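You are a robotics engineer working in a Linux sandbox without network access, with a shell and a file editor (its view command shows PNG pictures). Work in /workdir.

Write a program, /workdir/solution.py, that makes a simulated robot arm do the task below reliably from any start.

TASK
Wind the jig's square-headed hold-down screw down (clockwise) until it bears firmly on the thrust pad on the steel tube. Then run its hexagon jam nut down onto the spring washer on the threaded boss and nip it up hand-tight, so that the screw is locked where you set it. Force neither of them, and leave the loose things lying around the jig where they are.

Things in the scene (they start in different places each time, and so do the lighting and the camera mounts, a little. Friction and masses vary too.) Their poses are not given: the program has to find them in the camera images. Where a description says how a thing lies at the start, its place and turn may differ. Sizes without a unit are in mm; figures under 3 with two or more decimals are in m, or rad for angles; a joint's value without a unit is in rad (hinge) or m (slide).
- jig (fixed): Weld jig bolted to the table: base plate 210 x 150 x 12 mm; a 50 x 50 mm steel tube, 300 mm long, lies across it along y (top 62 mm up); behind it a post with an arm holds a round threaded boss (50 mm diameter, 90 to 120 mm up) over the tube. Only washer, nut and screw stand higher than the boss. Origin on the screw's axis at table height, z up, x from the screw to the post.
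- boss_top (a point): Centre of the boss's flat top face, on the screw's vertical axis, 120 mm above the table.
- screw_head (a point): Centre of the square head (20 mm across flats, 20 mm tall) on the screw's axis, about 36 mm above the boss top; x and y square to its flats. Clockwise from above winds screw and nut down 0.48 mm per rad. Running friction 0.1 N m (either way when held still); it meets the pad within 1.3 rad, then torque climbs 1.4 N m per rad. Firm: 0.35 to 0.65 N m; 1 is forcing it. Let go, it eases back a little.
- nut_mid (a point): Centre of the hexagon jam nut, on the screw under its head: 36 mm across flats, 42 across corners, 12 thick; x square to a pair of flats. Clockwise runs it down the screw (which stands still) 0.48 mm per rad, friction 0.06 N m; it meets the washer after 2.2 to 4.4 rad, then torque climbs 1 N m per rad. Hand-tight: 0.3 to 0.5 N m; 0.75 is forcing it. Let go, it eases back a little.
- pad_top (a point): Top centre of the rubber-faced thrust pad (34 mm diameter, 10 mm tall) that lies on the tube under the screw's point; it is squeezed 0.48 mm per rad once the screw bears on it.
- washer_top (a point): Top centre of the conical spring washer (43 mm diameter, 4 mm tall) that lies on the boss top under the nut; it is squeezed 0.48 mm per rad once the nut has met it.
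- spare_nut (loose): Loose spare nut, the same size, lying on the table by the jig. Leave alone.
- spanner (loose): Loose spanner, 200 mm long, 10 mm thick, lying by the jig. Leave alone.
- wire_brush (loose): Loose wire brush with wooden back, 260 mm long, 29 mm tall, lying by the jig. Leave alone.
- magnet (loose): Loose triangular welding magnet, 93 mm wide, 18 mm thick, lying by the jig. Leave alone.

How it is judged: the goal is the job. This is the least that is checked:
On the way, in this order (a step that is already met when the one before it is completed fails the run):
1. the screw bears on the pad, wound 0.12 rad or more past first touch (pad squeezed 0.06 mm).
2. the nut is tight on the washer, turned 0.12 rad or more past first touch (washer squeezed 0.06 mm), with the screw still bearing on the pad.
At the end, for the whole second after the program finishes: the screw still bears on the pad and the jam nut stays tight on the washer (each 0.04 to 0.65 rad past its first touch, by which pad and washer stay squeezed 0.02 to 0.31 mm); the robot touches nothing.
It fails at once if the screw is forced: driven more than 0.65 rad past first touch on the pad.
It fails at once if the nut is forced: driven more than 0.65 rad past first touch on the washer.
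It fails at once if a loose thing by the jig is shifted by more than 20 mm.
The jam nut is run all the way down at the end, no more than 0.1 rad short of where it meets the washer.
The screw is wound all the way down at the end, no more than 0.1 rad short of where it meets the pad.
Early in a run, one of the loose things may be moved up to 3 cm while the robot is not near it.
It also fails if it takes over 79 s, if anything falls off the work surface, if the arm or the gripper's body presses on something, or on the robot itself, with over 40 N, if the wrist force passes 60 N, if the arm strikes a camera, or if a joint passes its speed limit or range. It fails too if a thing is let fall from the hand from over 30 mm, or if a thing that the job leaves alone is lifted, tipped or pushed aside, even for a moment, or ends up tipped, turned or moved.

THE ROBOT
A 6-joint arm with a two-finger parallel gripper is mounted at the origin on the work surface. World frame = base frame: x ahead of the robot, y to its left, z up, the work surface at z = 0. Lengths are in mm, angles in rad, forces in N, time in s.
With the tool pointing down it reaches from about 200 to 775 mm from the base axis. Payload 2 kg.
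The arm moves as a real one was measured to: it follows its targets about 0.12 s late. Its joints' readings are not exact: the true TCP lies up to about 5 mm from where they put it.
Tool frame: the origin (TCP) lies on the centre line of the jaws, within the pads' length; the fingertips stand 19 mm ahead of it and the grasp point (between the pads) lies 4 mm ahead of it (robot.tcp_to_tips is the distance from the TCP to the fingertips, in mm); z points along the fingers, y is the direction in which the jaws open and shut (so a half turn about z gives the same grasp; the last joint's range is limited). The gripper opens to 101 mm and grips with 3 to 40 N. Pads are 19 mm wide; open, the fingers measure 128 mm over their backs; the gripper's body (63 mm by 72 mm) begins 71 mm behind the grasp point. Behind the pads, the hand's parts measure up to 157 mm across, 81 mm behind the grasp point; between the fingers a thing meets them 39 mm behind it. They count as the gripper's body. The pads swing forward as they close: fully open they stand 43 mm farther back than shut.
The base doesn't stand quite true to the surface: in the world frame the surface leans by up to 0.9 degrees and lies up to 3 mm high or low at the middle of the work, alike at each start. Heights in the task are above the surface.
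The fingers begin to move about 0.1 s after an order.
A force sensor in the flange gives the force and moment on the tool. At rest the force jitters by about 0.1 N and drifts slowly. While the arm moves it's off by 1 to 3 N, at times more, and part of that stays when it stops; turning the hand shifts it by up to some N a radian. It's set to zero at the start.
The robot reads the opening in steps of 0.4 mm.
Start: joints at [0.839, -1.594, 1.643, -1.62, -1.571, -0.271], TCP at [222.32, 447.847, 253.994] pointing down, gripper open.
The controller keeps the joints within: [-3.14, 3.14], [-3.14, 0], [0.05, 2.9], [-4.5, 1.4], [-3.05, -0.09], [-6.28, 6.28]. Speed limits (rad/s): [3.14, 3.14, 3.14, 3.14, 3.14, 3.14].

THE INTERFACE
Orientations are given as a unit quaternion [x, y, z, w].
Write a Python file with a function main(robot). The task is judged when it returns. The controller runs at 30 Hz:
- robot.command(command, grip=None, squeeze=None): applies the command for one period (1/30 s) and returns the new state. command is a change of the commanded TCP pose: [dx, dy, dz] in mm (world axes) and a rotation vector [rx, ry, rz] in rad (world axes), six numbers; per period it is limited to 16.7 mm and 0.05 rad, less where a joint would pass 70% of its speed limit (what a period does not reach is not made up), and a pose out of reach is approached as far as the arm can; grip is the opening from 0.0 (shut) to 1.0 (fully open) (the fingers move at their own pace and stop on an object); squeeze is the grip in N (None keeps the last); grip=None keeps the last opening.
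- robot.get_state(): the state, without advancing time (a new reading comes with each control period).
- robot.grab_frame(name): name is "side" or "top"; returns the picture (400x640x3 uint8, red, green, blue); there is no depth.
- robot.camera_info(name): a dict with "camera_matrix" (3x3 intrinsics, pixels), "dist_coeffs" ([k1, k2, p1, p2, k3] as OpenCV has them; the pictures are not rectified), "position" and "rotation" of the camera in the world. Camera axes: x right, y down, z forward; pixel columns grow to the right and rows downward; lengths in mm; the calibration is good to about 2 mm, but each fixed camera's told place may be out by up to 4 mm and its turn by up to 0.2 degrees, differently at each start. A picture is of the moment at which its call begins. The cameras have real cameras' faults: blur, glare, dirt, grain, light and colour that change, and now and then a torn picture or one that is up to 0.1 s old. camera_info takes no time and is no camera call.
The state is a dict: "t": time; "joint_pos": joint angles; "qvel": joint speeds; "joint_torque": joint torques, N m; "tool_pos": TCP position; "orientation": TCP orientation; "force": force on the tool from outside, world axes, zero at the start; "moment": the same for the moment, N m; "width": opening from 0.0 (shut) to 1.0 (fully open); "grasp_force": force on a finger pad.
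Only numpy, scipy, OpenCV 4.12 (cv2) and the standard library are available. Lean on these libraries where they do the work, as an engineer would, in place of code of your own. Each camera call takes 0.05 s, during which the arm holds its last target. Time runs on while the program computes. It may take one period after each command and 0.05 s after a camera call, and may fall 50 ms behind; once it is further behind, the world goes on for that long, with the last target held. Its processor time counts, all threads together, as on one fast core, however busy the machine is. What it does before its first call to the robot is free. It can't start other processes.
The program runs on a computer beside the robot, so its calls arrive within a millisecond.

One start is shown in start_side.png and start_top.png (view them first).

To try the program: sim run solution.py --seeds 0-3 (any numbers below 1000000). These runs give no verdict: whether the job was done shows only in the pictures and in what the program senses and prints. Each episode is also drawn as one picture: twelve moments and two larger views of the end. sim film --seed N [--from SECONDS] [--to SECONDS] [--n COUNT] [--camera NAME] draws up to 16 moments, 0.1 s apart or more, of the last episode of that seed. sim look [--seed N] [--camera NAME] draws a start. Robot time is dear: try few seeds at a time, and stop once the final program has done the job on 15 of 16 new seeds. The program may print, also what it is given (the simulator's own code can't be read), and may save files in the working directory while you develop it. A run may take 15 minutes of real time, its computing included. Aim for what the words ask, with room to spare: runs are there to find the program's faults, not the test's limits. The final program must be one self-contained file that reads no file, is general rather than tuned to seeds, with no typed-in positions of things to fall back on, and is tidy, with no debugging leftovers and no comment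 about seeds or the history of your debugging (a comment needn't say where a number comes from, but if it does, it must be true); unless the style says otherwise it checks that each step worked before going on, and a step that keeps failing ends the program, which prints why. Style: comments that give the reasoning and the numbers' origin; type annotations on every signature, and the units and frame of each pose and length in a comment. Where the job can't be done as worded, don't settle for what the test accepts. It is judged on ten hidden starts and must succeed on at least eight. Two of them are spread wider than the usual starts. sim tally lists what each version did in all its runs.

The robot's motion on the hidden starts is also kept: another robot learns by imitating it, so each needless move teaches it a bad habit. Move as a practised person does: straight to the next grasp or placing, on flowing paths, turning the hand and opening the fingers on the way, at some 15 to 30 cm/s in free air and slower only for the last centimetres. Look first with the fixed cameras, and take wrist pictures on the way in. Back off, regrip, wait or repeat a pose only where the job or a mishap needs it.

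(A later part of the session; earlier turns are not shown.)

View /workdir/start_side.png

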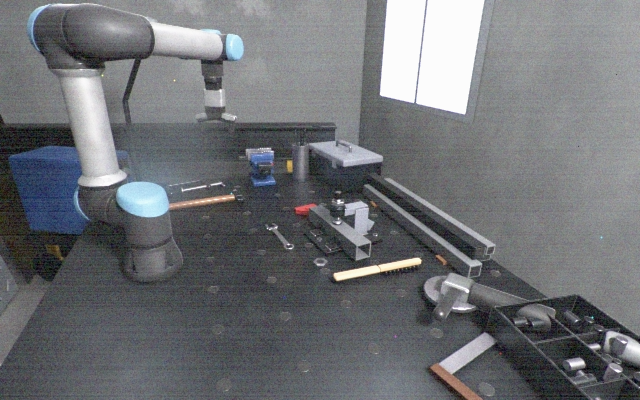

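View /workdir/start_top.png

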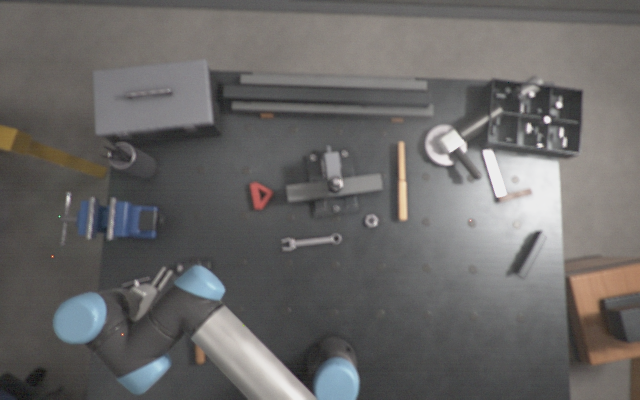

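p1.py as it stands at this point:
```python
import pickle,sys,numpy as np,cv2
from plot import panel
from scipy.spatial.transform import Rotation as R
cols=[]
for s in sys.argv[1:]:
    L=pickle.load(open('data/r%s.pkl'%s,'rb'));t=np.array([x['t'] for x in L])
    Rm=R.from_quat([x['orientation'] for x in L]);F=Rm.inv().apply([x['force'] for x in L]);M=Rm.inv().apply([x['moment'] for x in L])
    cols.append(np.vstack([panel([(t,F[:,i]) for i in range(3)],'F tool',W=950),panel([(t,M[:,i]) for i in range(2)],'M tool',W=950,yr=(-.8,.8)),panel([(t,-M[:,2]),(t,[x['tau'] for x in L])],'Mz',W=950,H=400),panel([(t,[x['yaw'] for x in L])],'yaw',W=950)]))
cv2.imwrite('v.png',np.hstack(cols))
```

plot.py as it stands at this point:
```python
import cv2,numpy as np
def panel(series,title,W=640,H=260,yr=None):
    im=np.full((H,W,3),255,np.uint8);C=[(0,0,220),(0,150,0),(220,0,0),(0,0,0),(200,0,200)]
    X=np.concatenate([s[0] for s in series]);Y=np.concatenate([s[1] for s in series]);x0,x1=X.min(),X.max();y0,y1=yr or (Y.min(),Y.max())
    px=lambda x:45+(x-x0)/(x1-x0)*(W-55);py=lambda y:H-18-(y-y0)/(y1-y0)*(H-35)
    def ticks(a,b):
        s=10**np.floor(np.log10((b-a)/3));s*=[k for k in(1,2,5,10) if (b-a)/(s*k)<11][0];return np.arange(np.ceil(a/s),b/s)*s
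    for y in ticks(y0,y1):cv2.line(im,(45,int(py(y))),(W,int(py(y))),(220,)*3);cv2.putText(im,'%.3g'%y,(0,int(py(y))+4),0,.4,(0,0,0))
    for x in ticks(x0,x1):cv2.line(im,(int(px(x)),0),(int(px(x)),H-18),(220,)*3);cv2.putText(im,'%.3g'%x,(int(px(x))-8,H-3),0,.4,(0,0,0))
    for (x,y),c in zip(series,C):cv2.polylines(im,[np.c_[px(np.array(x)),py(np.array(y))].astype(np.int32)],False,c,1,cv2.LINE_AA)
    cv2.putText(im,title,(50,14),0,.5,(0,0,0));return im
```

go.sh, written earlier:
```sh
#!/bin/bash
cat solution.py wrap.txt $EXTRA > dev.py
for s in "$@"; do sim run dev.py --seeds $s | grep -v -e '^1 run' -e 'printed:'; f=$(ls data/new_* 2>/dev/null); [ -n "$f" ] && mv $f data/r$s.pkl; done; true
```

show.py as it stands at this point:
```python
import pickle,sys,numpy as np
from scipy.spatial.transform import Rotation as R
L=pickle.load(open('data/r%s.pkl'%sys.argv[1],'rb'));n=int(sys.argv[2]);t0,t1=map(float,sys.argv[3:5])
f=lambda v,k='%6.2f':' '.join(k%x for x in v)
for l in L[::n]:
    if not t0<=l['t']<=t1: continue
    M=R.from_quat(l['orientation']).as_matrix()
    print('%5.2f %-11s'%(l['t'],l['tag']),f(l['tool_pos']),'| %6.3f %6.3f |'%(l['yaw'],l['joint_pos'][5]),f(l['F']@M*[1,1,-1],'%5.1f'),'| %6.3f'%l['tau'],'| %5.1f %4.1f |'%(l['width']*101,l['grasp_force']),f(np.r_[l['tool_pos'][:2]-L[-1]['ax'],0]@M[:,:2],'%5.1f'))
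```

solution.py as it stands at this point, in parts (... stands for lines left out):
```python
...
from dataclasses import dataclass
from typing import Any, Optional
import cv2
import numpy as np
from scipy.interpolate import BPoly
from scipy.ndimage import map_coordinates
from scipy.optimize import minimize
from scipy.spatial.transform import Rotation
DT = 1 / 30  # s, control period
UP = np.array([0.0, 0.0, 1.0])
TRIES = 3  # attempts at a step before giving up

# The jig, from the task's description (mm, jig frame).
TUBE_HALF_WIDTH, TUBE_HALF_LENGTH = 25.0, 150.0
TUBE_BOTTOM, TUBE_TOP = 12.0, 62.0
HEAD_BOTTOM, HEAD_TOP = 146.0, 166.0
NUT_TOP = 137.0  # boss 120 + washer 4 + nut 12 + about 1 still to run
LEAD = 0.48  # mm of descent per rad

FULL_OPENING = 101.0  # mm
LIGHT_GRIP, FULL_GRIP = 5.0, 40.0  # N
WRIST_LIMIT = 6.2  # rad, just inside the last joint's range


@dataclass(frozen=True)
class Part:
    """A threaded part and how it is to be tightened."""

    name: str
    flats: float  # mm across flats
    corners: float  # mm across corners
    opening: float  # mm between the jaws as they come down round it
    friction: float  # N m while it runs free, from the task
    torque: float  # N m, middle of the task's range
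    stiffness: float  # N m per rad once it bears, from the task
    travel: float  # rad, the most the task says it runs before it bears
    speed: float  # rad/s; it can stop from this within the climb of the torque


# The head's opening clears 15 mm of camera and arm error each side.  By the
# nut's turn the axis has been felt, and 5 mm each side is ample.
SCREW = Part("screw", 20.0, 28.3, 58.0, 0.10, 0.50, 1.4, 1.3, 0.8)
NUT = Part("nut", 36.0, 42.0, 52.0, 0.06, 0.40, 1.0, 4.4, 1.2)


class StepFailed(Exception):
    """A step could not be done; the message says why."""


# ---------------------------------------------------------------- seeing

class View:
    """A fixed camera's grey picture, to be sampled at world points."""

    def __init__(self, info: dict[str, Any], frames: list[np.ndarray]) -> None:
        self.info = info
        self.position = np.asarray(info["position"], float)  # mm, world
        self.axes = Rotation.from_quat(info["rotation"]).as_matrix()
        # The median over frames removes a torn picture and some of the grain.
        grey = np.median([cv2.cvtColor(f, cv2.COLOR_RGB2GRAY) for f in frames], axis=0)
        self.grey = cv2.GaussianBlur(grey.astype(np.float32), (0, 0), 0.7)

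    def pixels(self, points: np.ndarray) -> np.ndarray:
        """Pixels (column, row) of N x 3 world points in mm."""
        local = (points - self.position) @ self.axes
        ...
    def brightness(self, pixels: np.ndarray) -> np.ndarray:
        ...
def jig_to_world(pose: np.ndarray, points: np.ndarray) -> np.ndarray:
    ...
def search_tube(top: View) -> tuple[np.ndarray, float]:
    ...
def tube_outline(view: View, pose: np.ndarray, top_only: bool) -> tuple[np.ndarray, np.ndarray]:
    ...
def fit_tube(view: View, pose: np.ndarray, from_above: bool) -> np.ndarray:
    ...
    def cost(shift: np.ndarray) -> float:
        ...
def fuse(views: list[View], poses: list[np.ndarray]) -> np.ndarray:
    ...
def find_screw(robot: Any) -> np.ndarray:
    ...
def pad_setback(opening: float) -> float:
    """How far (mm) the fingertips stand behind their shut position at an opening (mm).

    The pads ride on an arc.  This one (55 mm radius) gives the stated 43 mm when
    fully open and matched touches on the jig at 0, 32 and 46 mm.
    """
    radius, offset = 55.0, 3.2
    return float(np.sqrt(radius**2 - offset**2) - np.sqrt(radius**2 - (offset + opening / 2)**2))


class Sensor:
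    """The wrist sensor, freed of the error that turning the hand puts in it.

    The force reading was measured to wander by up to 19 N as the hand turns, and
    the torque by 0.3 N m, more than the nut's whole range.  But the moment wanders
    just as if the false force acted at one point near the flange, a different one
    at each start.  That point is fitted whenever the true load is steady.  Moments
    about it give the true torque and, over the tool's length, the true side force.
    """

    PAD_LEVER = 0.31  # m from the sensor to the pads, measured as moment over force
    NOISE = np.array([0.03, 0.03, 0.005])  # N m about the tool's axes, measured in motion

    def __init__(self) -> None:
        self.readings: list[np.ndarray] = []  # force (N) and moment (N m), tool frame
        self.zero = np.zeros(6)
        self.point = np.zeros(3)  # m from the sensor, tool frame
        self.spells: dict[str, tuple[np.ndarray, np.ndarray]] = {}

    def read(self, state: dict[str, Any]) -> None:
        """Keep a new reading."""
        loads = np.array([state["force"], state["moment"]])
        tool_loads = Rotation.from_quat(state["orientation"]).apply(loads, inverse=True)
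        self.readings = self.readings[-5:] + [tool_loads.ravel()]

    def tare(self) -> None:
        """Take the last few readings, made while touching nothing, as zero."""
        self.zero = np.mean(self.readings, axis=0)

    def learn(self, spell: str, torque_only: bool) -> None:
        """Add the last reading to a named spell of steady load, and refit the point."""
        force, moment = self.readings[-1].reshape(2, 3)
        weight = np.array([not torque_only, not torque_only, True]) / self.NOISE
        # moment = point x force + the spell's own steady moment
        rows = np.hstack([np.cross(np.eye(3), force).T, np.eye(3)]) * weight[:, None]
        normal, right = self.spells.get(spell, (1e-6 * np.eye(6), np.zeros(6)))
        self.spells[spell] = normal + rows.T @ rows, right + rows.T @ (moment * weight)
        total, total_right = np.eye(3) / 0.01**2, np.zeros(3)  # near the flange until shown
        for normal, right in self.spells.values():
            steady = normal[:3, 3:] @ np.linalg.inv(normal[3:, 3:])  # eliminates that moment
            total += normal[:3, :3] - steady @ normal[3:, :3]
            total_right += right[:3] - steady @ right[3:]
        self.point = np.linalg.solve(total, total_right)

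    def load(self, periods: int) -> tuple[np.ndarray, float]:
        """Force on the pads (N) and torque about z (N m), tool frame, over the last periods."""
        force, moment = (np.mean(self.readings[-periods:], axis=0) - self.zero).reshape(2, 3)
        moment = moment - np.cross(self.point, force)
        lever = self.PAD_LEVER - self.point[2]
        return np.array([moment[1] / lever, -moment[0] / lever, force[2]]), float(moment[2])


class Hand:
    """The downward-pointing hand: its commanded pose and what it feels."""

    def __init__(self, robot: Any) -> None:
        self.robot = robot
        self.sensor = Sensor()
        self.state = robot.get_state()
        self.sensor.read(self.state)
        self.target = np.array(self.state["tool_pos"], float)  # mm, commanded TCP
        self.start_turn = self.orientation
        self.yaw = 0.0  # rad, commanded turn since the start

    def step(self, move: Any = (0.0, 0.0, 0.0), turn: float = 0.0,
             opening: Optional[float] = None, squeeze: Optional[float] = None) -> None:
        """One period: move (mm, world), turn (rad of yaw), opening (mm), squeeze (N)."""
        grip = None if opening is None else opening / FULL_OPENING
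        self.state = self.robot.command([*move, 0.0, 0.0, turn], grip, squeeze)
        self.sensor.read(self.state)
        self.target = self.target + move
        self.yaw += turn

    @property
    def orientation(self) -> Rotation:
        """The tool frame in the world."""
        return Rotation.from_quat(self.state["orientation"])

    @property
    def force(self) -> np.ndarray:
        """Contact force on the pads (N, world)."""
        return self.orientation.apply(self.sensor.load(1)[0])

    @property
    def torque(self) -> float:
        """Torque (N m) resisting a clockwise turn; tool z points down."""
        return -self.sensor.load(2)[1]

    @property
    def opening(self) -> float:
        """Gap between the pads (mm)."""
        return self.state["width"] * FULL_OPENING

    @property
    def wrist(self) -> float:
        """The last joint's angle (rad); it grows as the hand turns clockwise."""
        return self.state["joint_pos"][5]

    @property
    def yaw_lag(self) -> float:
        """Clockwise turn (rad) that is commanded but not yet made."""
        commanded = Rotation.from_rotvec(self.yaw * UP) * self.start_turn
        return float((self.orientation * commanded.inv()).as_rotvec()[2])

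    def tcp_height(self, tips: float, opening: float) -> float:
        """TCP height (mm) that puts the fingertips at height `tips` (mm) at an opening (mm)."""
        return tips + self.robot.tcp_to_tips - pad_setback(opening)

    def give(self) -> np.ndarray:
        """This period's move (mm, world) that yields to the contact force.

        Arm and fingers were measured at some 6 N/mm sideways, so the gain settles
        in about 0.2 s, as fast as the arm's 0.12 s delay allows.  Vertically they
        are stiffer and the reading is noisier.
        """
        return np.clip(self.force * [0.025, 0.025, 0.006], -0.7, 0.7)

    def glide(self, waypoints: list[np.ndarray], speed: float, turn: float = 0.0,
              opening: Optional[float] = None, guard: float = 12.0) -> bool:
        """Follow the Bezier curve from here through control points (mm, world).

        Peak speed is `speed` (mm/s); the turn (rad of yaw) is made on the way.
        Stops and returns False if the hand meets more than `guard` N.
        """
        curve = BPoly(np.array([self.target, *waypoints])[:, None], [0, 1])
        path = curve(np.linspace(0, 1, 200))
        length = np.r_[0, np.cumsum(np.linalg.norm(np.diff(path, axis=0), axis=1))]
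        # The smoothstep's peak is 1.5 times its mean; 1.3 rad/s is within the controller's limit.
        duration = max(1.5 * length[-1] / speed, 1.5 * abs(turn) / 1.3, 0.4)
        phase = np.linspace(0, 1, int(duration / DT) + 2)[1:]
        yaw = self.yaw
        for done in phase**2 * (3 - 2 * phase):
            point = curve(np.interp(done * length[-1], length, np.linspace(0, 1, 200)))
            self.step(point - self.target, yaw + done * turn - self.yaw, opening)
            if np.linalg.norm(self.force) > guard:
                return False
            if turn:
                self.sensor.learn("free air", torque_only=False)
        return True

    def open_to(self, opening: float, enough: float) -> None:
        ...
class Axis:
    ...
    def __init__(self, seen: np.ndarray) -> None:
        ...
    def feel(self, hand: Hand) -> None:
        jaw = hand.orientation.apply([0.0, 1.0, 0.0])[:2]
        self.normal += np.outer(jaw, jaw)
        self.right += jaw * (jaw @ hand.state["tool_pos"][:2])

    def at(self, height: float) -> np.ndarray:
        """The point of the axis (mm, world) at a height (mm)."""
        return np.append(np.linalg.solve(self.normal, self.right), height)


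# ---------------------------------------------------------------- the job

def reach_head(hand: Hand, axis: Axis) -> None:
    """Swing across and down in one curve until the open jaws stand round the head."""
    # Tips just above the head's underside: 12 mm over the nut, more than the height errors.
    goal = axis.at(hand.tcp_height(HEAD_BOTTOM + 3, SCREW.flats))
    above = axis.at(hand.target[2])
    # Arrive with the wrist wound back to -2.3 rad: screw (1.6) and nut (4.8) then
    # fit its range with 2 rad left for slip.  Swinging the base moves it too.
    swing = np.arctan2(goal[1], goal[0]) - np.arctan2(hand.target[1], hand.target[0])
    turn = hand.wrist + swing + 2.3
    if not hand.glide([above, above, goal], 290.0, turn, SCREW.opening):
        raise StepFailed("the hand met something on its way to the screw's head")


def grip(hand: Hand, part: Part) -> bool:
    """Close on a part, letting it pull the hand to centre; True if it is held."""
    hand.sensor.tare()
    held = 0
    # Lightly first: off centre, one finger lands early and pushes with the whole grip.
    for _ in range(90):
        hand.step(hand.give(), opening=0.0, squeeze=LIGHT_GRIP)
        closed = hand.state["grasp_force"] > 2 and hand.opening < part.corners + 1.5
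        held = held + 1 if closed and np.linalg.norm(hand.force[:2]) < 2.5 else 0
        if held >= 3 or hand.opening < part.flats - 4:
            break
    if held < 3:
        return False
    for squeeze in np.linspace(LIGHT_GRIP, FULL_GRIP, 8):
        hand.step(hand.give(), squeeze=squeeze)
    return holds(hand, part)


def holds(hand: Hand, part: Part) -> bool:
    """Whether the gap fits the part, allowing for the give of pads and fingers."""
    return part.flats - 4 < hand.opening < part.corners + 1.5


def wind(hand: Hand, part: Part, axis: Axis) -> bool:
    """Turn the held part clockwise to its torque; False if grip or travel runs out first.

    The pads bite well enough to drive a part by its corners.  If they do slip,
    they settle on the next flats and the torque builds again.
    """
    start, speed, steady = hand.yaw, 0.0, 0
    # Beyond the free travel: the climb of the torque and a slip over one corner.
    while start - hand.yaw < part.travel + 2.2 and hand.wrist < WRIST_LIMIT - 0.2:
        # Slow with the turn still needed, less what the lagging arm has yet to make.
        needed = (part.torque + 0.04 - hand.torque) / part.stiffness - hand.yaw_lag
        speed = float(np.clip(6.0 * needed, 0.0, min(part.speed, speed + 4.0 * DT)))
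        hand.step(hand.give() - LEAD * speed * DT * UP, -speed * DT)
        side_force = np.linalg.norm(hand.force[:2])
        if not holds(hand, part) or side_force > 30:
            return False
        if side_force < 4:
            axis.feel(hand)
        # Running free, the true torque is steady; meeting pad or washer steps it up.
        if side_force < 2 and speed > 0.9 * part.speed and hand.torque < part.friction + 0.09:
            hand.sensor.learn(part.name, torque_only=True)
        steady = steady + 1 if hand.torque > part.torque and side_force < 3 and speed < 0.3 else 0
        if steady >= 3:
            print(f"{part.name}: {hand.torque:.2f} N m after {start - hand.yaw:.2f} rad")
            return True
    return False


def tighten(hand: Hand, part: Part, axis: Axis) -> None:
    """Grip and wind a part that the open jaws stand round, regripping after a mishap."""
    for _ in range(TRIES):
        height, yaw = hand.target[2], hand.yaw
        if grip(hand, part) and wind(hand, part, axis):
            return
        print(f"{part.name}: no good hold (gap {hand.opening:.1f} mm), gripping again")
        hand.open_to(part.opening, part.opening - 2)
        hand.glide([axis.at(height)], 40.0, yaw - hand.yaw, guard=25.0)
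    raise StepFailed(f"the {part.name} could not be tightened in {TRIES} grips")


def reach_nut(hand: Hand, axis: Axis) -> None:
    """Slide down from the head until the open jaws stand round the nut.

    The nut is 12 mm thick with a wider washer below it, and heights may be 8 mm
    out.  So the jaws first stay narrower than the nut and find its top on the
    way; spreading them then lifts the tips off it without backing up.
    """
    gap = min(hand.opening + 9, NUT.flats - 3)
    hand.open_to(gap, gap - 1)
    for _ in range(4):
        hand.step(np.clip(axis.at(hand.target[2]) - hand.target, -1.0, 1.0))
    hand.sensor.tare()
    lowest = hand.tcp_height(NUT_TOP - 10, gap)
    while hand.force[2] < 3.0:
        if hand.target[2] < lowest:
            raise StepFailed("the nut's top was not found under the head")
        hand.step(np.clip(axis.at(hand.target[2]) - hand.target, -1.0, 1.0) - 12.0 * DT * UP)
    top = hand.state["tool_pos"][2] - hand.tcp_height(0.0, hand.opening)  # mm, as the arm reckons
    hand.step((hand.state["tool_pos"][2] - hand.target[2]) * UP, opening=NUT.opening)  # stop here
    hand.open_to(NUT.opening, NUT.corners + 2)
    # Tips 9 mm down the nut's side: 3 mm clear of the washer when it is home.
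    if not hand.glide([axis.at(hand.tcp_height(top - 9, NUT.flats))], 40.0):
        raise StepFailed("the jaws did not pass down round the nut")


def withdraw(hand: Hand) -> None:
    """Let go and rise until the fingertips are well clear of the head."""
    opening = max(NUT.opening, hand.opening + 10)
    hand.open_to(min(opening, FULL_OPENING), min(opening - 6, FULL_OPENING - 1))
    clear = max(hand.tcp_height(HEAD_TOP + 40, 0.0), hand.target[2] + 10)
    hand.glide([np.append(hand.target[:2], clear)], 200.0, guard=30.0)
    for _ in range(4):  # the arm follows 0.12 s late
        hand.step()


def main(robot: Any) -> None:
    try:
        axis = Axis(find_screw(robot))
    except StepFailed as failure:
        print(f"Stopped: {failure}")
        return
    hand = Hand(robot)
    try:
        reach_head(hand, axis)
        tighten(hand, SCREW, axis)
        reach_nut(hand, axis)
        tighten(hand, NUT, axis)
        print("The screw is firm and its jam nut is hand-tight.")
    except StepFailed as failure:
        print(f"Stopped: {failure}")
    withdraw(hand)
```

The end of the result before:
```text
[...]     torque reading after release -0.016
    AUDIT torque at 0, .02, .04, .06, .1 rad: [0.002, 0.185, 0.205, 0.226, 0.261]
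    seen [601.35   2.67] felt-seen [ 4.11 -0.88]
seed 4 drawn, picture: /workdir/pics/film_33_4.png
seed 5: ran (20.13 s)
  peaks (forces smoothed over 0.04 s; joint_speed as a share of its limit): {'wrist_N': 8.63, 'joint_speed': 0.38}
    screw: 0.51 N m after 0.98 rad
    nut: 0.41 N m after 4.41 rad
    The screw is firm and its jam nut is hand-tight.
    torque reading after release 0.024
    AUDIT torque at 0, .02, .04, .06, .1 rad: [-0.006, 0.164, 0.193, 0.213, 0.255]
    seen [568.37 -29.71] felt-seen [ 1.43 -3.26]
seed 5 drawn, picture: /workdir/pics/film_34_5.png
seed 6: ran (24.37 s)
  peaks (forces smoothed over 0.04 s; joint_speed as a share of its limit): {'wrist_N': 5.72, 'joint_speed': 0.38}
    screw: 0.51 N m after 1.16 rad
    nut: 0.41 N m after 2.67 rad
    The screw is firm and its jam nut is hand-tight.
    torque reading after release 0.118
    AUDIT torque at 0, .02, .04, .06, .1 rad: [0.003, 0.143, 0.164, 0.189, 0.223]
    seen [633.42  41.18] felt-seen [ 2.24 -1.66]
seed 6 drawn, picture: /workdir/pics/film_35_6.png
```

```bash
cd /workdir; python p1.py 6 5; cat > audit7.txt <<'E'
def back(hand,n,w,**k):
    for i in range(n): hand.step(hand.give(),w*DT,**k)
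def _main(robot):
    axis=Axis(find_screw(robot));hand=Hand(robot)
    reach_head(hand,axis);tighten(hand,SCREW,axis);reach_nut(hand,axis);grip(hand,NUT);y=hand.yaw
    while y-hand.yaw<2.45:back(hand,1,-1.2);hand.sensor.learn('nut',True)
    def creep(name,off=0):
        T=[]
        while hand.torque<.3:back(hand,1,-.1);T.append((hand.wrist,hand.torque))
        T=np.array(T);b=np.median(T[:,1]) if name=='first' else 0.
        k=np.nonzero(T[:,1]<(b+.02 if name=='first' else .08))[0];k=k[-1] if len(k) else 0;q=T[:,0]-T[k,0]
        m=(q>.015)&(q<.05);c=np.polyfit(q[m],T[m,1],1)
        print(name,'run %.3f start %.3f'%(b,T[0,1]),np.interp([.01,.02,.04,.06,.1,.14],np.maximum.accumulate(q),T[:,1]).round(3).tolist())
    creep('first')
    global FULL_GRIP
    for t in(.4,1.3,2.,1.3,3.,8.):
        back(hand,5,0,squeeze=40)
        while hand.torque<.39:back(hand,1,-.3)
        back(hand,4,0);t0=hand.state['t'];hand.step(opening=47)
        back(hand,3,0)
        while hand.state['t']<t0+t-.07:hand.step((0,0,0),.04 if hand.state['t']<t0+.33 else 0)
        if t>1:hand.sensor.tare()
        while hand.state['grasp_force']<1:hand.step(opening=0,squeeze=5)
        t1=hand.state['t'];back(hand,6,0,squeeze=10);creep('free %.2f w %.1f'%(t1-t0-.12,hand.opening))
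    _wd(hand)
E
EXTRA=audit7.txt ./go.sh 2
```

View /workdir/v.png

```text
seed 2: ran (51.77 s)
  peaks (forces smoothed over 0.04 s; joint_speed as a share of its limit): {'wrist_N': 9.87, 'joint_speed': 0.38}
    screw: 0.51 N m after 0.92 rad
    first run 0.189 start 0.070 [0.218, 0.223, 0.244, 0.256, 0.283, 0.299]
    free 0.38 w 40.1 run 0.000 start 0.019 [0.145, 0.22, 0.244, 0.255, 0.284, 0.3]
    free 1.28 w 40.5 run 0.000 start 0.026 [0.143, 0.196, 0.211, 0.229, 0.264, 0.291]
    free 1.98 w 40.5 run 0.000 start 0.018 [0.155, 0.188, 0.207, 0.218, 0.247, 0.278]
    free 1.28 w 40.5 run 0.000 start 0.015 [0.146, 0.189, 0.214, 0.223, 0.265, 0.284]
    free 2.98 w 39.4 run 0.000 start 0.002 [0.135, 0.181, 0.195, 0.21, 0.249, 0.266]
    free 8.01 w 37.8 run 0.000 start 0.002 [0.148, 0.18, 0.188, 0.196, 0.218, 0.197]
    seen [553.11  12.24] felt-seen [-2.22 -3.52]
seed 2 drawn, picture: /workdir/pics/film_36_2.png
```

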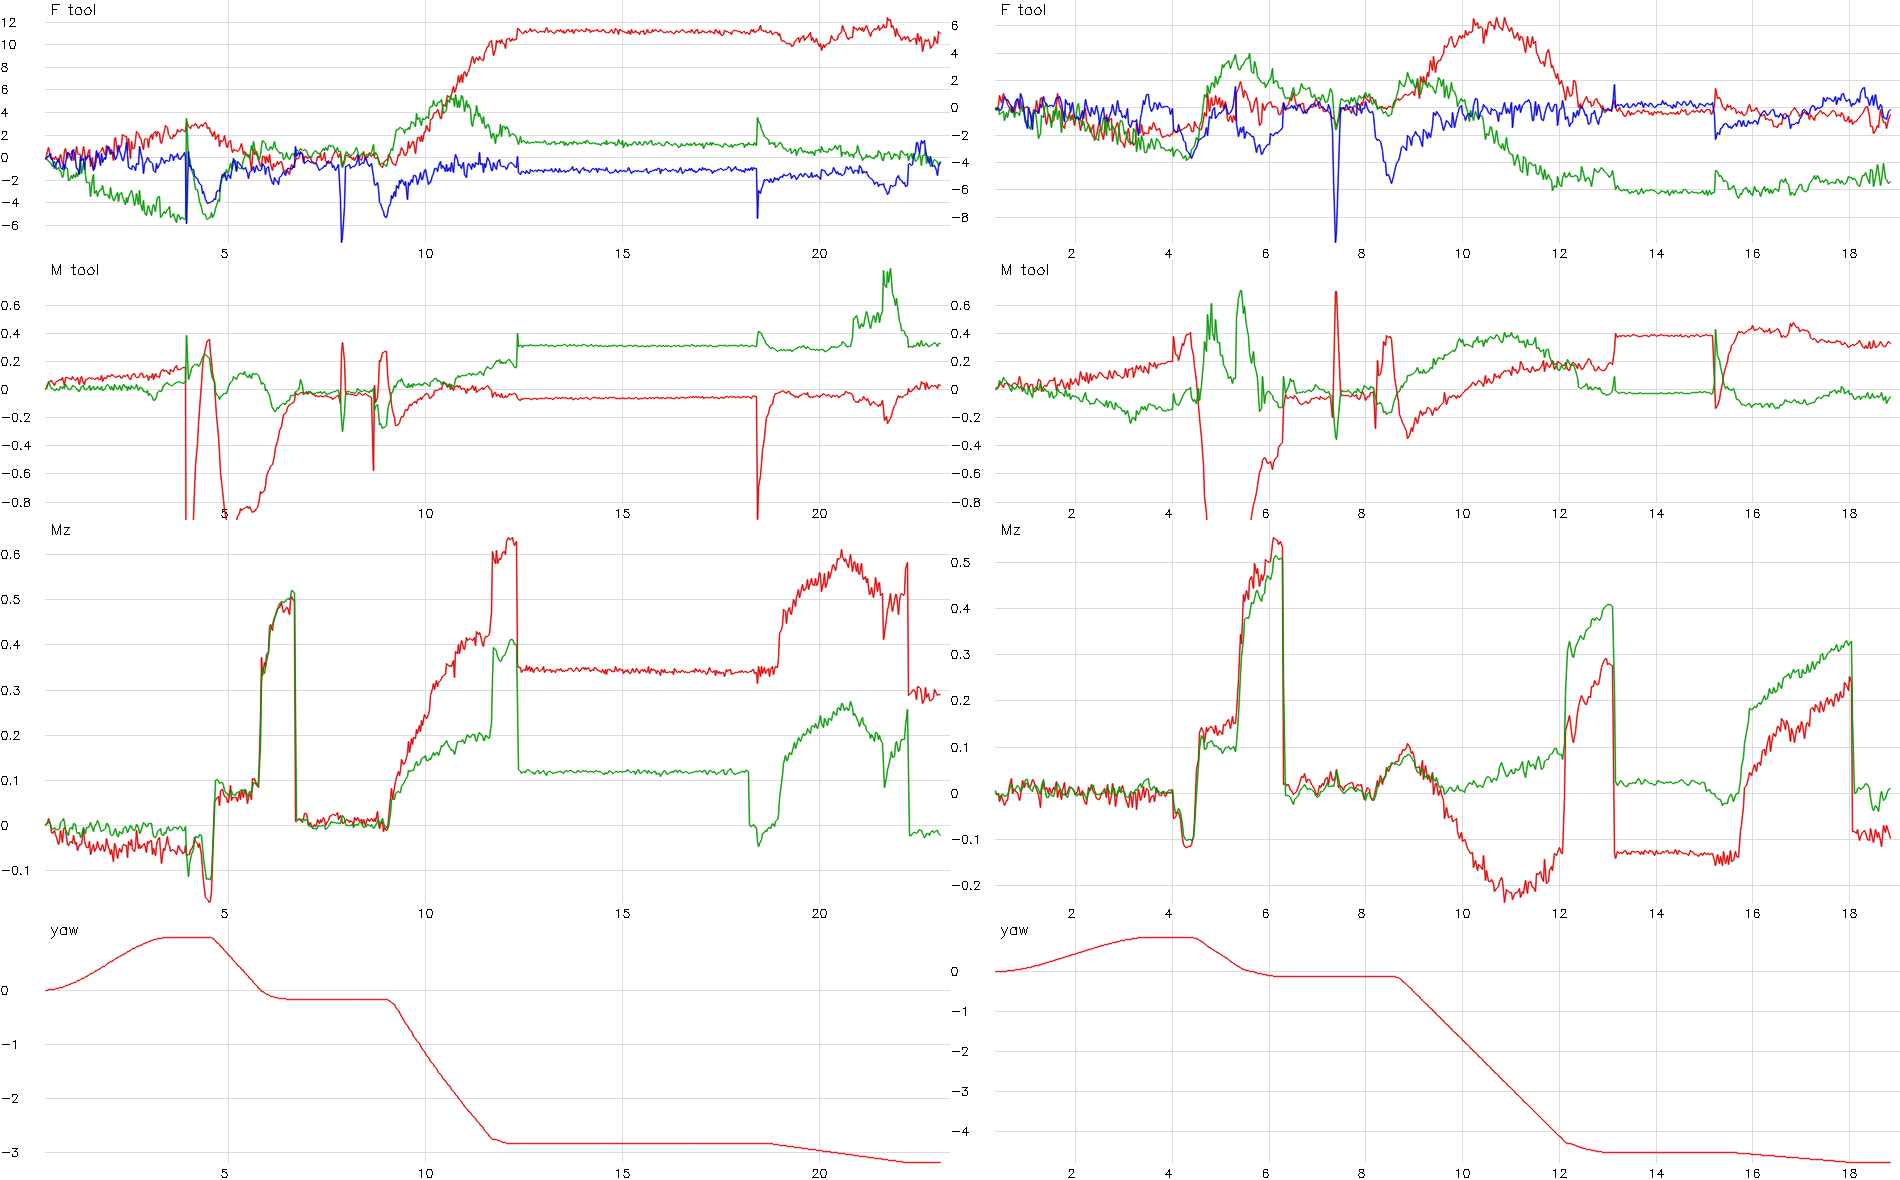

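```bash
cd /workdir; python - <<'E'
import pickle,numpy as np
L=pickle.load(open('data/r2.pkl','rb'))
k=[i for i,x in enumerate(L) if x['tag']=='back'];T=np.array([(L[i]['joint_pos'][5],L[i]['tau']) for i in k]);j=np.nonzero(T[60:,1]>.11)[0][0]+60
print(T[j-9:j+22:2].round(3).tolist())
s=open('solution.py').read()
def rep(a,b):
    global s
    assert s.count(a)==1,a
    s=s.replace(a,b)
def cut(a,b,new):
    global s
    i=s.index(a);j=s.index(b,i) if b else len(s);s=s[:i]+new+s[j:]
cut('@dataclass','class StepFailed','''@dataclass(frozen=True)
class Part:
    """A threaded part and how it is to be tightened."""

    name: str
    flats: float  # mm across flats
    corners: float  # mm across corners
    opening: float  # mm between the jaws as they come down round it
    friction: float  # N m while it runs free, from the task
    least: float  # N m, bottom of the task's range
    most: float  # N m, top of the task's range
    stiffness: float  # N m per rad of the hand once it bears, measured
    travel: float  # rad, the most the task says it runs before it bears
    speed: float  # rad/s; it can stop from this within the climb of the torque

    @property
    def torque(self) -> float:
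        """The torque to aim for (N m): the middle of the range."""
        return (self.least + self.most) / 2

    def fits(self, opening: float) -> bool:
        """Whether a gap (mm) means this part is held, allowing for the give of the fingers."""
        return self.flats - 4 < opening < self.corners + 1


# The head's opening clears 15 mm of camera and arm error each side.  By the
# nut's turn the axis has been felt, and 5 mm each side is ample.  The nut feels
# softer than its stated 1 N m per rad, as it would if the screw gave with it.
SCREW = Part("screw", flats=20.0, corners=28.3, opening=58.0, friction=0.10,
             least=0.35, most=0.65, stiffness=1.3, travel=1.3, speed=0.8)
NUT = Part("nut", flats=36.0, corners=42.0, opening=52.0, friction=0.06,
           least=0.30, most=0.50, stiffness=0.6, travel=4.4, speed=1.2)


''')
rep('''        force, moment = self.readings[-1].reshape(2, 3)
        weight''','''        force, moment = self.readings[-1].reshape(2, 3)
        if torque_only:
            force = force - self.load(1)[0]
        weight''')
rep('np.eye(3) / 0.01**2, np.zeros(3)  # near the flange until shown','np.eye(3) / 0.03**2, np.zeros(3)  # expected within some 30 mm')
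cut('    def load(self','class Hand','''    def load(self, periods: int) -> tuple[np.ndarray, float]:
        """Force on the pads (N, tool frame) and torque against a clockwise turn (N m).

        Both are means over the last few periods.
        """
        force, moment = (np.mean(self.readings[-periods:], axis=0) - self.zero).reshape(2, 3)
        bending = (moment - np.cross(self.point, force)) / (self.PAD_LEVER - self.point[2])
        contact = np.array([bending[1], -bending[0], force[2]])
        # Tool z points down, so a part that resists a clockwise turn gives a negative moment.
        return contact, float(np.cross(self.point, force - contact)[2] - moment[2])

    def trim(self, excess: float) -> None:
        """Shift the zero so that the torque reads `excess` (N m) less."""
        self.zero[5] -= excess


''')
rep('''a clockwise turn; tool z points down."""
        return -self.sensor.load(2)[1]''','''a clockwise turn."""
        return self.sensor.load(2)[1]''')
rep('''    @property
    def yaw_lag''','''    @property
    def jaw_line(self) -> np.ndarray:
        """The direction in which the jaws open (x, y; world)."""
        return self.orientation.apply([0.0, 1.0, 0.0])[:2]

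    @property
    def yaw_lag''')
rep('''        jaw = hand.orientation.apply([0.0, 1.0, 0.0])[:2]
''','''        """Take in the jaws' present mid-plane."""
        jaw = hand.jaw_line
''')
rep('''            if turn:
''','''            if turn:  # turning with nothing in hand shows up the sensor's error
''')
rep('/ 1.3, 0.4)','/ 1.3, 0.3)')
cut('def reach_head',None,'''def reach_head(hand: Hand, axis: Axis) -> None:
    """Swing across and down in one curve until the open jaws stand round the head."""
    # Tips just above the head's underside: 12 mm over the nut, more than the height errors.
    goal = axis.at(hand.tcp_height(HEAD_BOTTOM + 3, SCREW.flats))
    above = axis.at(hand.target[2])
    # Closing centres the hand along the jaws' line only, so lay that line where the
    # cameras know least: along the side camera's sight.  Getting there anticlockwise
    # winds the wrist back, which leaves it room to run both screw and nut down.
    sight = goal - hand.robot.camera_info("side")["position"]
    turn = (np.arctan2(sight[1], sight[0]) - np.arctan2(*hand.jaw_line[::-1])) % np.pi
    if not hand.glide([above, above, goal], 290.0, turn, SCREW.opening):
        raise StepFailed("the hand met something on its way to the screw's head")


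def grip(hand: Hand, part: Part, axis: Axis) -> bool:
    """Close on a part, letting it pull the hand to centre; True if it is held."""
    hand.sensor.tare()
    # Lightly first: off centre, one finger lands early and pushes with the whole grip.
    centred = 0
    for _ in range(90):
        hand.step(hand.give(), opening=0.0, squeeze=LIGHT_GRIP)
        closed = hand.state["grasp_force"] > 2 and part.fits(hand.opening)
        centred = centred + 1 if closed and hand.side_force < 2.5 else 0
        if centred == 3 or hand.opening < part.flats - 4:
            break
    if centred < 3:
        return False
    axis.feel(hand)
    for squeeze in np.linspace(LIGHT_GRIP, FULL_GRIP, 8):
        hand.step(hand.give(), squeeze=squeeze)
    return part.fits(hand.opening)


def wind(hand: Hand, part: Part, axis: Axis) -> bool:
    """Turn the held part clockwise to its torque; False if grip or travel runs out first.

    The pads bite well enough to drive a part by its corners.  If they do slip,
    they settle on the next flats and the torque builds again.
    """
    start, speed, tight = hand.yaw, 0.0, 0
    # Beyond the free travel, allow for the climb of the torque and a slip over one corner.
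    while start - hand.yaw < part.travel + 2.2 and hand.wrist < WRIST_LIMIT:
        # Slow with the turn still needed, less what the lagging arm has yet to make.
        # Aiming a little high gets there without a long crawl.
        needed = (part.torque + 0.03 - hand.torque) / part.stiffness - hand.yaw_lag
        speed = float(np.clip(6.0 * needed, 0.0, min(part.speed, speed + 4.0 * DT)))
        hand.step(hand.give() - LEAD * speed * DT * UP, -speed * DT)
        if not part.fits(hand.opening) or hand.side_force > 30:
            return False
        if hand.side_force < 4:
            axis.feel(hand)
        # Running free, the true torque is known, which keeps the sensor honest over a
        # long turn.  Meeting pad or washer at speed steps it up 0.2 N m (measured).
        excess = hand.torque - part.friction - DRAG * speed
        if speed > 0.9 * part.speed and hand.side_force < 2 and excess < 0.09:
            hand.sensor.learn(part.name, torque_only=True)
            hand.sensor.trim(0.2 * excess)
        reached = hand.torque > part.torque and hand.side_force < 3 and speed < 0.3
        tight = tight + 1 if reached else 0
        if tight == 3:
            return True
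    return False


def let_go(hand: Hand, opening: float) -> float:
    """Open towards `opening` (mm) and return the torque (N m) that was being held.

    The drop in the reading as the jaws leave does not depend on the sensor's zero.
    """
    held = hand.sensor.load(3)[1]
    hand.open_to(opening, min(hand.opening + 3, opening - 1))
    for _ in range(2):
        hand.step()
    return held - hand.torque


def tighten(hand: Hand, part: Part, axis: Axis, open_after: float) -> None:
    """Grip, wind and let go of a part that the open jaws stand round.

    The jaws are left opening to `open_after` (mm).  After a mishap it grips again.
    """
    height = hand.target[2]
    for attempt in range(TRIES):
        turn = 0.0
        if not grip(hand, part, axis):
            trouble = f"the jaws did not close squarely on it (gap {hand.opening:.0f} mm)"
            turn = (-1) ** attempt * np.pi / 2  # so that the next grip centres the other way
        elif not wind(hand, part, axis):
            trouble = f"the grip or the turn ran out at {hand.torque:.2f} N m"
        else:
            torque = let_go(hand, open_after)
            if torque > part.most:
                raise StepFailed(f"the {part.name} took {torque:.2f} N m, which is too much")
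            if torque > part.least + 0.03:
                print(f"The {part.name} is tightened to {torque:.2f} N m.")
                return
            trouble = f"it took only {torque:.2f} N m"
        print(f"The {part.name} is not tight: {trouble}.")
        hand.open_to(part.opening, part.opening - 2)
        if attempt + 1 < TRIES:
            turn = max(turn, hand.turn_back_for(part))
            if not hand.glide([axis.at(height)], 40.0, turn, guard=25.0):
                raise StepFailed(f"the jaws caught on the {part.name} while moving to regrip")
    raise StepFailed(f"the {part.name} could not be tightened in {TRIES} grips")


def reach_nut(hand: Hand, axis: Axis) -> None:
    """Slide down from the head until the open jaws stand round the nut.

    The nut is 12 mm thick with a wider washer below it, and heights may be 8 mm
    out.  So the jaws first stay narrower than the nut and find its top on the
    way; spreading them then lifts the tips off it without backing up.
    """
    hand.sensor.tare(2)
    lowest = hand.tcp_height(NUT_TOP - 10, FEELING_GAP)
    while hand.force[2] < 3.0:
        if hand.target[2] < lowest:
            raise StepFailed("the nut's top was not found under the head")
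        onto_axis = np.clip(axis.at(hand.target[2]) - hand.target, -0.7, 0.7)
        hand.step(onto_axis - 12.0 * DT * UP)  # at 12 mm/s the touch peaks near 10 N
    touch = hand.state["tool_pos"][2]
    top = touch - hand.tcp_height(0.0, hand.opening)  # mm, as the arm reckons
    if top > NUT_TOP + 12:
        raise StepFailed("the fingertips met something above the nut")
    hand.step((touch - hand.target[2]) * UP, opening=NUT.opening)  # drop the arm's lag
    hand.open_to(NUT.opening, NUT.corners + 2)
    # Tips 9 mm down the nut's side: 3 mm clear of the washer when it is home.
    goal = axis.at(hand.tcp_height(top - 9, NUT.flats))
    if not hand.glide([goal], 40.0, max(0.0, hand.turn_back_for(NUT))):
        raise StepFailed("the jaws did not pass down round the nut")


def withdraw(hand: Hand) -> None:
    """Open and rise until the fingertips are clear of the head."""
    opening = max(NUT.opening, hand.opening)
    if hand.opening < NUT.corners + 1:
        hand.open_to(opening, NUT.corners + 1)
    clear = max(hand.tcp_height(HEAD_TOP + 15, opening), hand.target[2] + 10)
    hand.glide([np.append(hand.target[:2], clear)], 220.0, guard=30.0)


def main(robot: Any) -> None:
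    """Do the job, or say why not."""
    try:
        axis = Axis(find_screw(robot))
    except StepFailed as failure:
        print(f"Stopped: {failure}.")
        return
    hand = Hand(robot)
    try:
        reach_head(hand, axis)
        tighten(hand, SCREW, axis, open_after=FEELING_GAP)
        reach_nut(hand, axis)
        tighten(hand, NUT, axis, open_after=NUT.opening)
    except StepFailed as failure:
        print(f"Stopped: {failure}.")
    withdraw(hand)
''')
rep('''    def tare(self) -> None:
        """Take the last few readings, made while touching nothing, as zero."""
        self.zero = np.mean(self.readings, axis=0)''','''    def tare(self, periods: int) -> None:
        """Take the last few readings, made while touching nothing, as zero."""
        self.zero = np.mean(self.readings[-periods:], axis=0)''')
rep('hand.sensor.tare()','hand.sensor.tare(6)')
rep('''    @property
    def torque(self) -> float:
        """Torque (N m) res''','''    @property
    def side_force(self) -> float:
        """Size of the contact force across the tool (N)."""
        return float(np.linalg.norm(self.force[:2]))

    @property
    def torque(self) -> float:
        """Torque (N m) res''')
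rep('''    def give(self)''','''    def turn_back_for(self, part: Part) -> float:
        """Anticlockwise turn (rad) that leaves the wrist a part's travel and 1 rad more."""
        return self.wrist + part.travel + 1.0 - WRIST_LIMIT

    def give(self)''')
rep("WRIST_LIMIT = 6.2  # rad, just inside the last joint's range","FEELING_GAP = 33.0  # mm: wider than the head's corners, narrower than the nut's flats\nWRIST_LIMIT = 6.0  # rad; leaves the last joint room to stop inside its 6.28")
rep("LEAD = 0.48  # mm of descent per rad\n","LEAD = 0.48  # mm of descent per rad\nDRAG = 0.02  # N m per rad/s on top of the running friction, measured\n")
open('solution.py','w').write(s)
E
./go.sh 6 5 7 8
cat > p5.py <<'E'
import pickle,sys,numpy as np,cv2
from plot import panel
P=[]
for s in sys.argv[1:]:
    L=pickle.load(open('data/r%s.pkl'%s,'rb'));t=[x['t'] for x in L]
    P.append(panel([(t,[x['tau'] for x in L]),(t,[np.linalg.norm(x['F'][:2])/50 for x in L]),(t,[x['F'][2]/50 for x in L]),(t,[x['width'] for x in L])],'seed %s: torque, side/50, Fz/50, width'%s,W=950,H=300,yr=(-.15,.62)))
if len(P)%2:P.append(P[0]*0)
cv2.imwrite('v.png',np.vstack([np.hstack(P[i:i+2]) for i in range(0,len(P),2)]))
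E
python p5.py 6 5 7 8
```

View /workdir/v.png

```text
[[1.148, 0.056], [1.155, 0.048], [1.162, 0.044], [1.169, 0.048], [1.175, 0.107], [1.182, 0.116], [1.188, 0.121], [1.195, 0.126], [1.202, 0.137], [1.208, 0.143], [1.215, 0.146], [1.222, 0.162], [1.228, 0.157], [1.235, 0.168], [1.242, 0.175], [1.248, 0.176]]
seed 6: ran (13.6 s)
  peaks (forces smoothed over 0.04 s; joint_speed as a share of its limit): {'wrist_N': 7.27, 'joint_speed': 0.4}
    The screw is tightened to 0.52 N m.
    The nut is tightened to 0.44 N m.
    point [-21.99  28.95  18.22]
    torque reading after release -0.021
    seen [633.42  41.18] felt-seen [ 2.31 -1.54]
seed 6 drawn, picture: /workdir/pics/film_37_6.png
seed 5: ran (14.8 s)
  peaks (forces smoothed over 0.04 s; joint_speed as a share of its limit): {'wrist_N': 9.66, 'joint_speed': 0.42}
    The screw is tightened to 0.50 N m.
    The nut is tightened to 0.41 N m.
    point [-25.72 -33.68  54.82]
    torque reading after release 0.016
    seen [568.37 -29.71] felt-seen [ 1.45 -3.22]
seed 5 drawn, picture: /workdir/pics/film_38_5.png
seed 7: ran (13.53 s)
  peaks (forces smoothed over 0.04 s; joint_speed as a share of its limit): {'wrist_N': 6.13, 'joint_speed': 0.46}
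    The screw is tightened to 0.50 N m.
    The nut is tightened to 0.44 N m.
    point [ 9.22 -6.54  5.  ]
    torque reading after release -0.036
    seen [551.62  90.86] felt-seen [ 3.85 -1.42]
seed 7 drawn, picture: /workdir/pics/film_39_7.png
seed 8: ran (13.77 s)
  peaks (forces smoothed over 0.04 s; joint_speed as a share of its limit): {'wrist_N': 8.56, 'joint_speed': 0.48}
    The screw is tightened to 0.52 N m.
    The nut is tightened to 0.39 N m.
    point [-13.55  -9.36   7.34]
    torque reading after release 0.024
    seen [500.65   5.92] felt-seen [ 0.67 -0.21]
seed 8 drawn, picture: /workdir/pics/film_40_8.png
```

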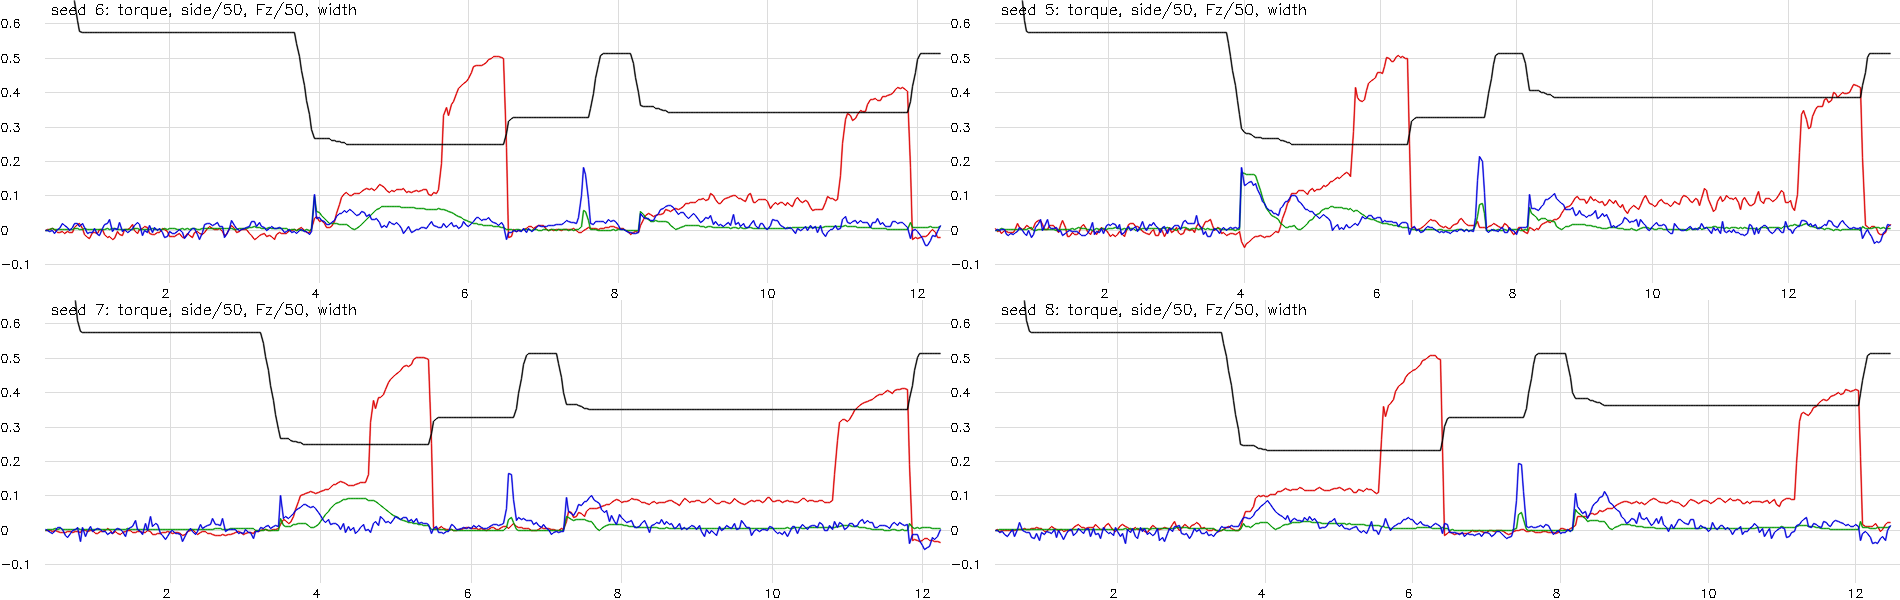

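```bash
cd /workdir; mk(){ cat > stress.txt <<E
_fs=find_screw
def find_screw(robot): return _fs(robot)+np.array([$1,$2])
HEAD_BOTTOM+=$3
E
}; mk 9 -4 5; EXTRA=stress.txt ./go.sh 9; mk -13 5 0; EXTRA=stress.txt ./go.sh 10; mk 4 10 -6; EXTRA=stress.txt ./go.sh 11;  mk 17 -7 0; EXTRA=stress.txt ./go.sh 12; python p5.py 9 10 11 12
```

View /workdir/v.png

```text
seed 9: ran (16.73 s)
  peaks (forces smoothed over 0.04 s; joint_speed as a share of its limit): {'wrist_N': 14.71, 'joint_speed': 0.47}
    The screw is tightened to 0.50 N m.
    The nut is tightened to 0.40 N m.
    point [-11.56 -11.96 -15.66]
    torque reading after release 0.005
    seen [511.72 -20.87] felt-seen [-9.67 -1.15]
seed 9 drawn, picture: /workdir/pics/film_41_9.png
seed 10: ran (15.25 s, 0.05 s of it while the program computed)
  peaks (forces smoothed over 0.04 s; joint_speed as a share of its limit): {'wrist_N': 9.92, 'joint_speed': 0.51}
    The screw is not tight: the jaws did not close squarely on it (gap 13 mm).
    The screw is not tight: the jaws did not close squarely on it (gap 28 mm).
    The screw is not tight: the jaws did not close squarely on it (gap 15 mm).
    Stopped: the screw could not be tightened in 3 grips.
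    point [-23.67  22.84  -4.58]
    torque reading after release -0.012
    seen [435.13 -72.45] felt-seen [-0.91 -3.09]
seed 10 drawn, picture: /workdir/pics/film_42_10.png
seed 11: ran (14.88 s, 0.05 s of it while the program computed)
  peaks (forces smoothed over 0.04 s; joint_speed as a share of its limit): {'wrist_N': 10.39, 'joint_speed': 0.45}
    The screw is tightened to 0.52 N m.
    The nut is tightened to 0.41 N m.
    point [ 8.74 -2.36 12.52]
    torque reading after release 0.001
    seen [551.41  30.35] felt-seen [ -0.45 -11.81]
seed 11 drawn, picture: /workdir/pics/film_43_11.png
seed 12: ran (14.98 s, 0.05 s of it while the program computed)
  peaks (forces smoothed over 0.04 s; joint_speed as a share of its limit): {'wrist_N': 12.98, 'joint_speed': 0.5}
    The screw is tightened to 0.54 N m.
    The nut is tightened to 0.44 N m.
    point [  9.62 -26.63  -1.82]
    torque reading after release -0.009
    seen [493.2   69.25] felt-seen [-12.68   2.24]
seed 12 drawn, picture: /workdir/pics/film_44_12.png
```

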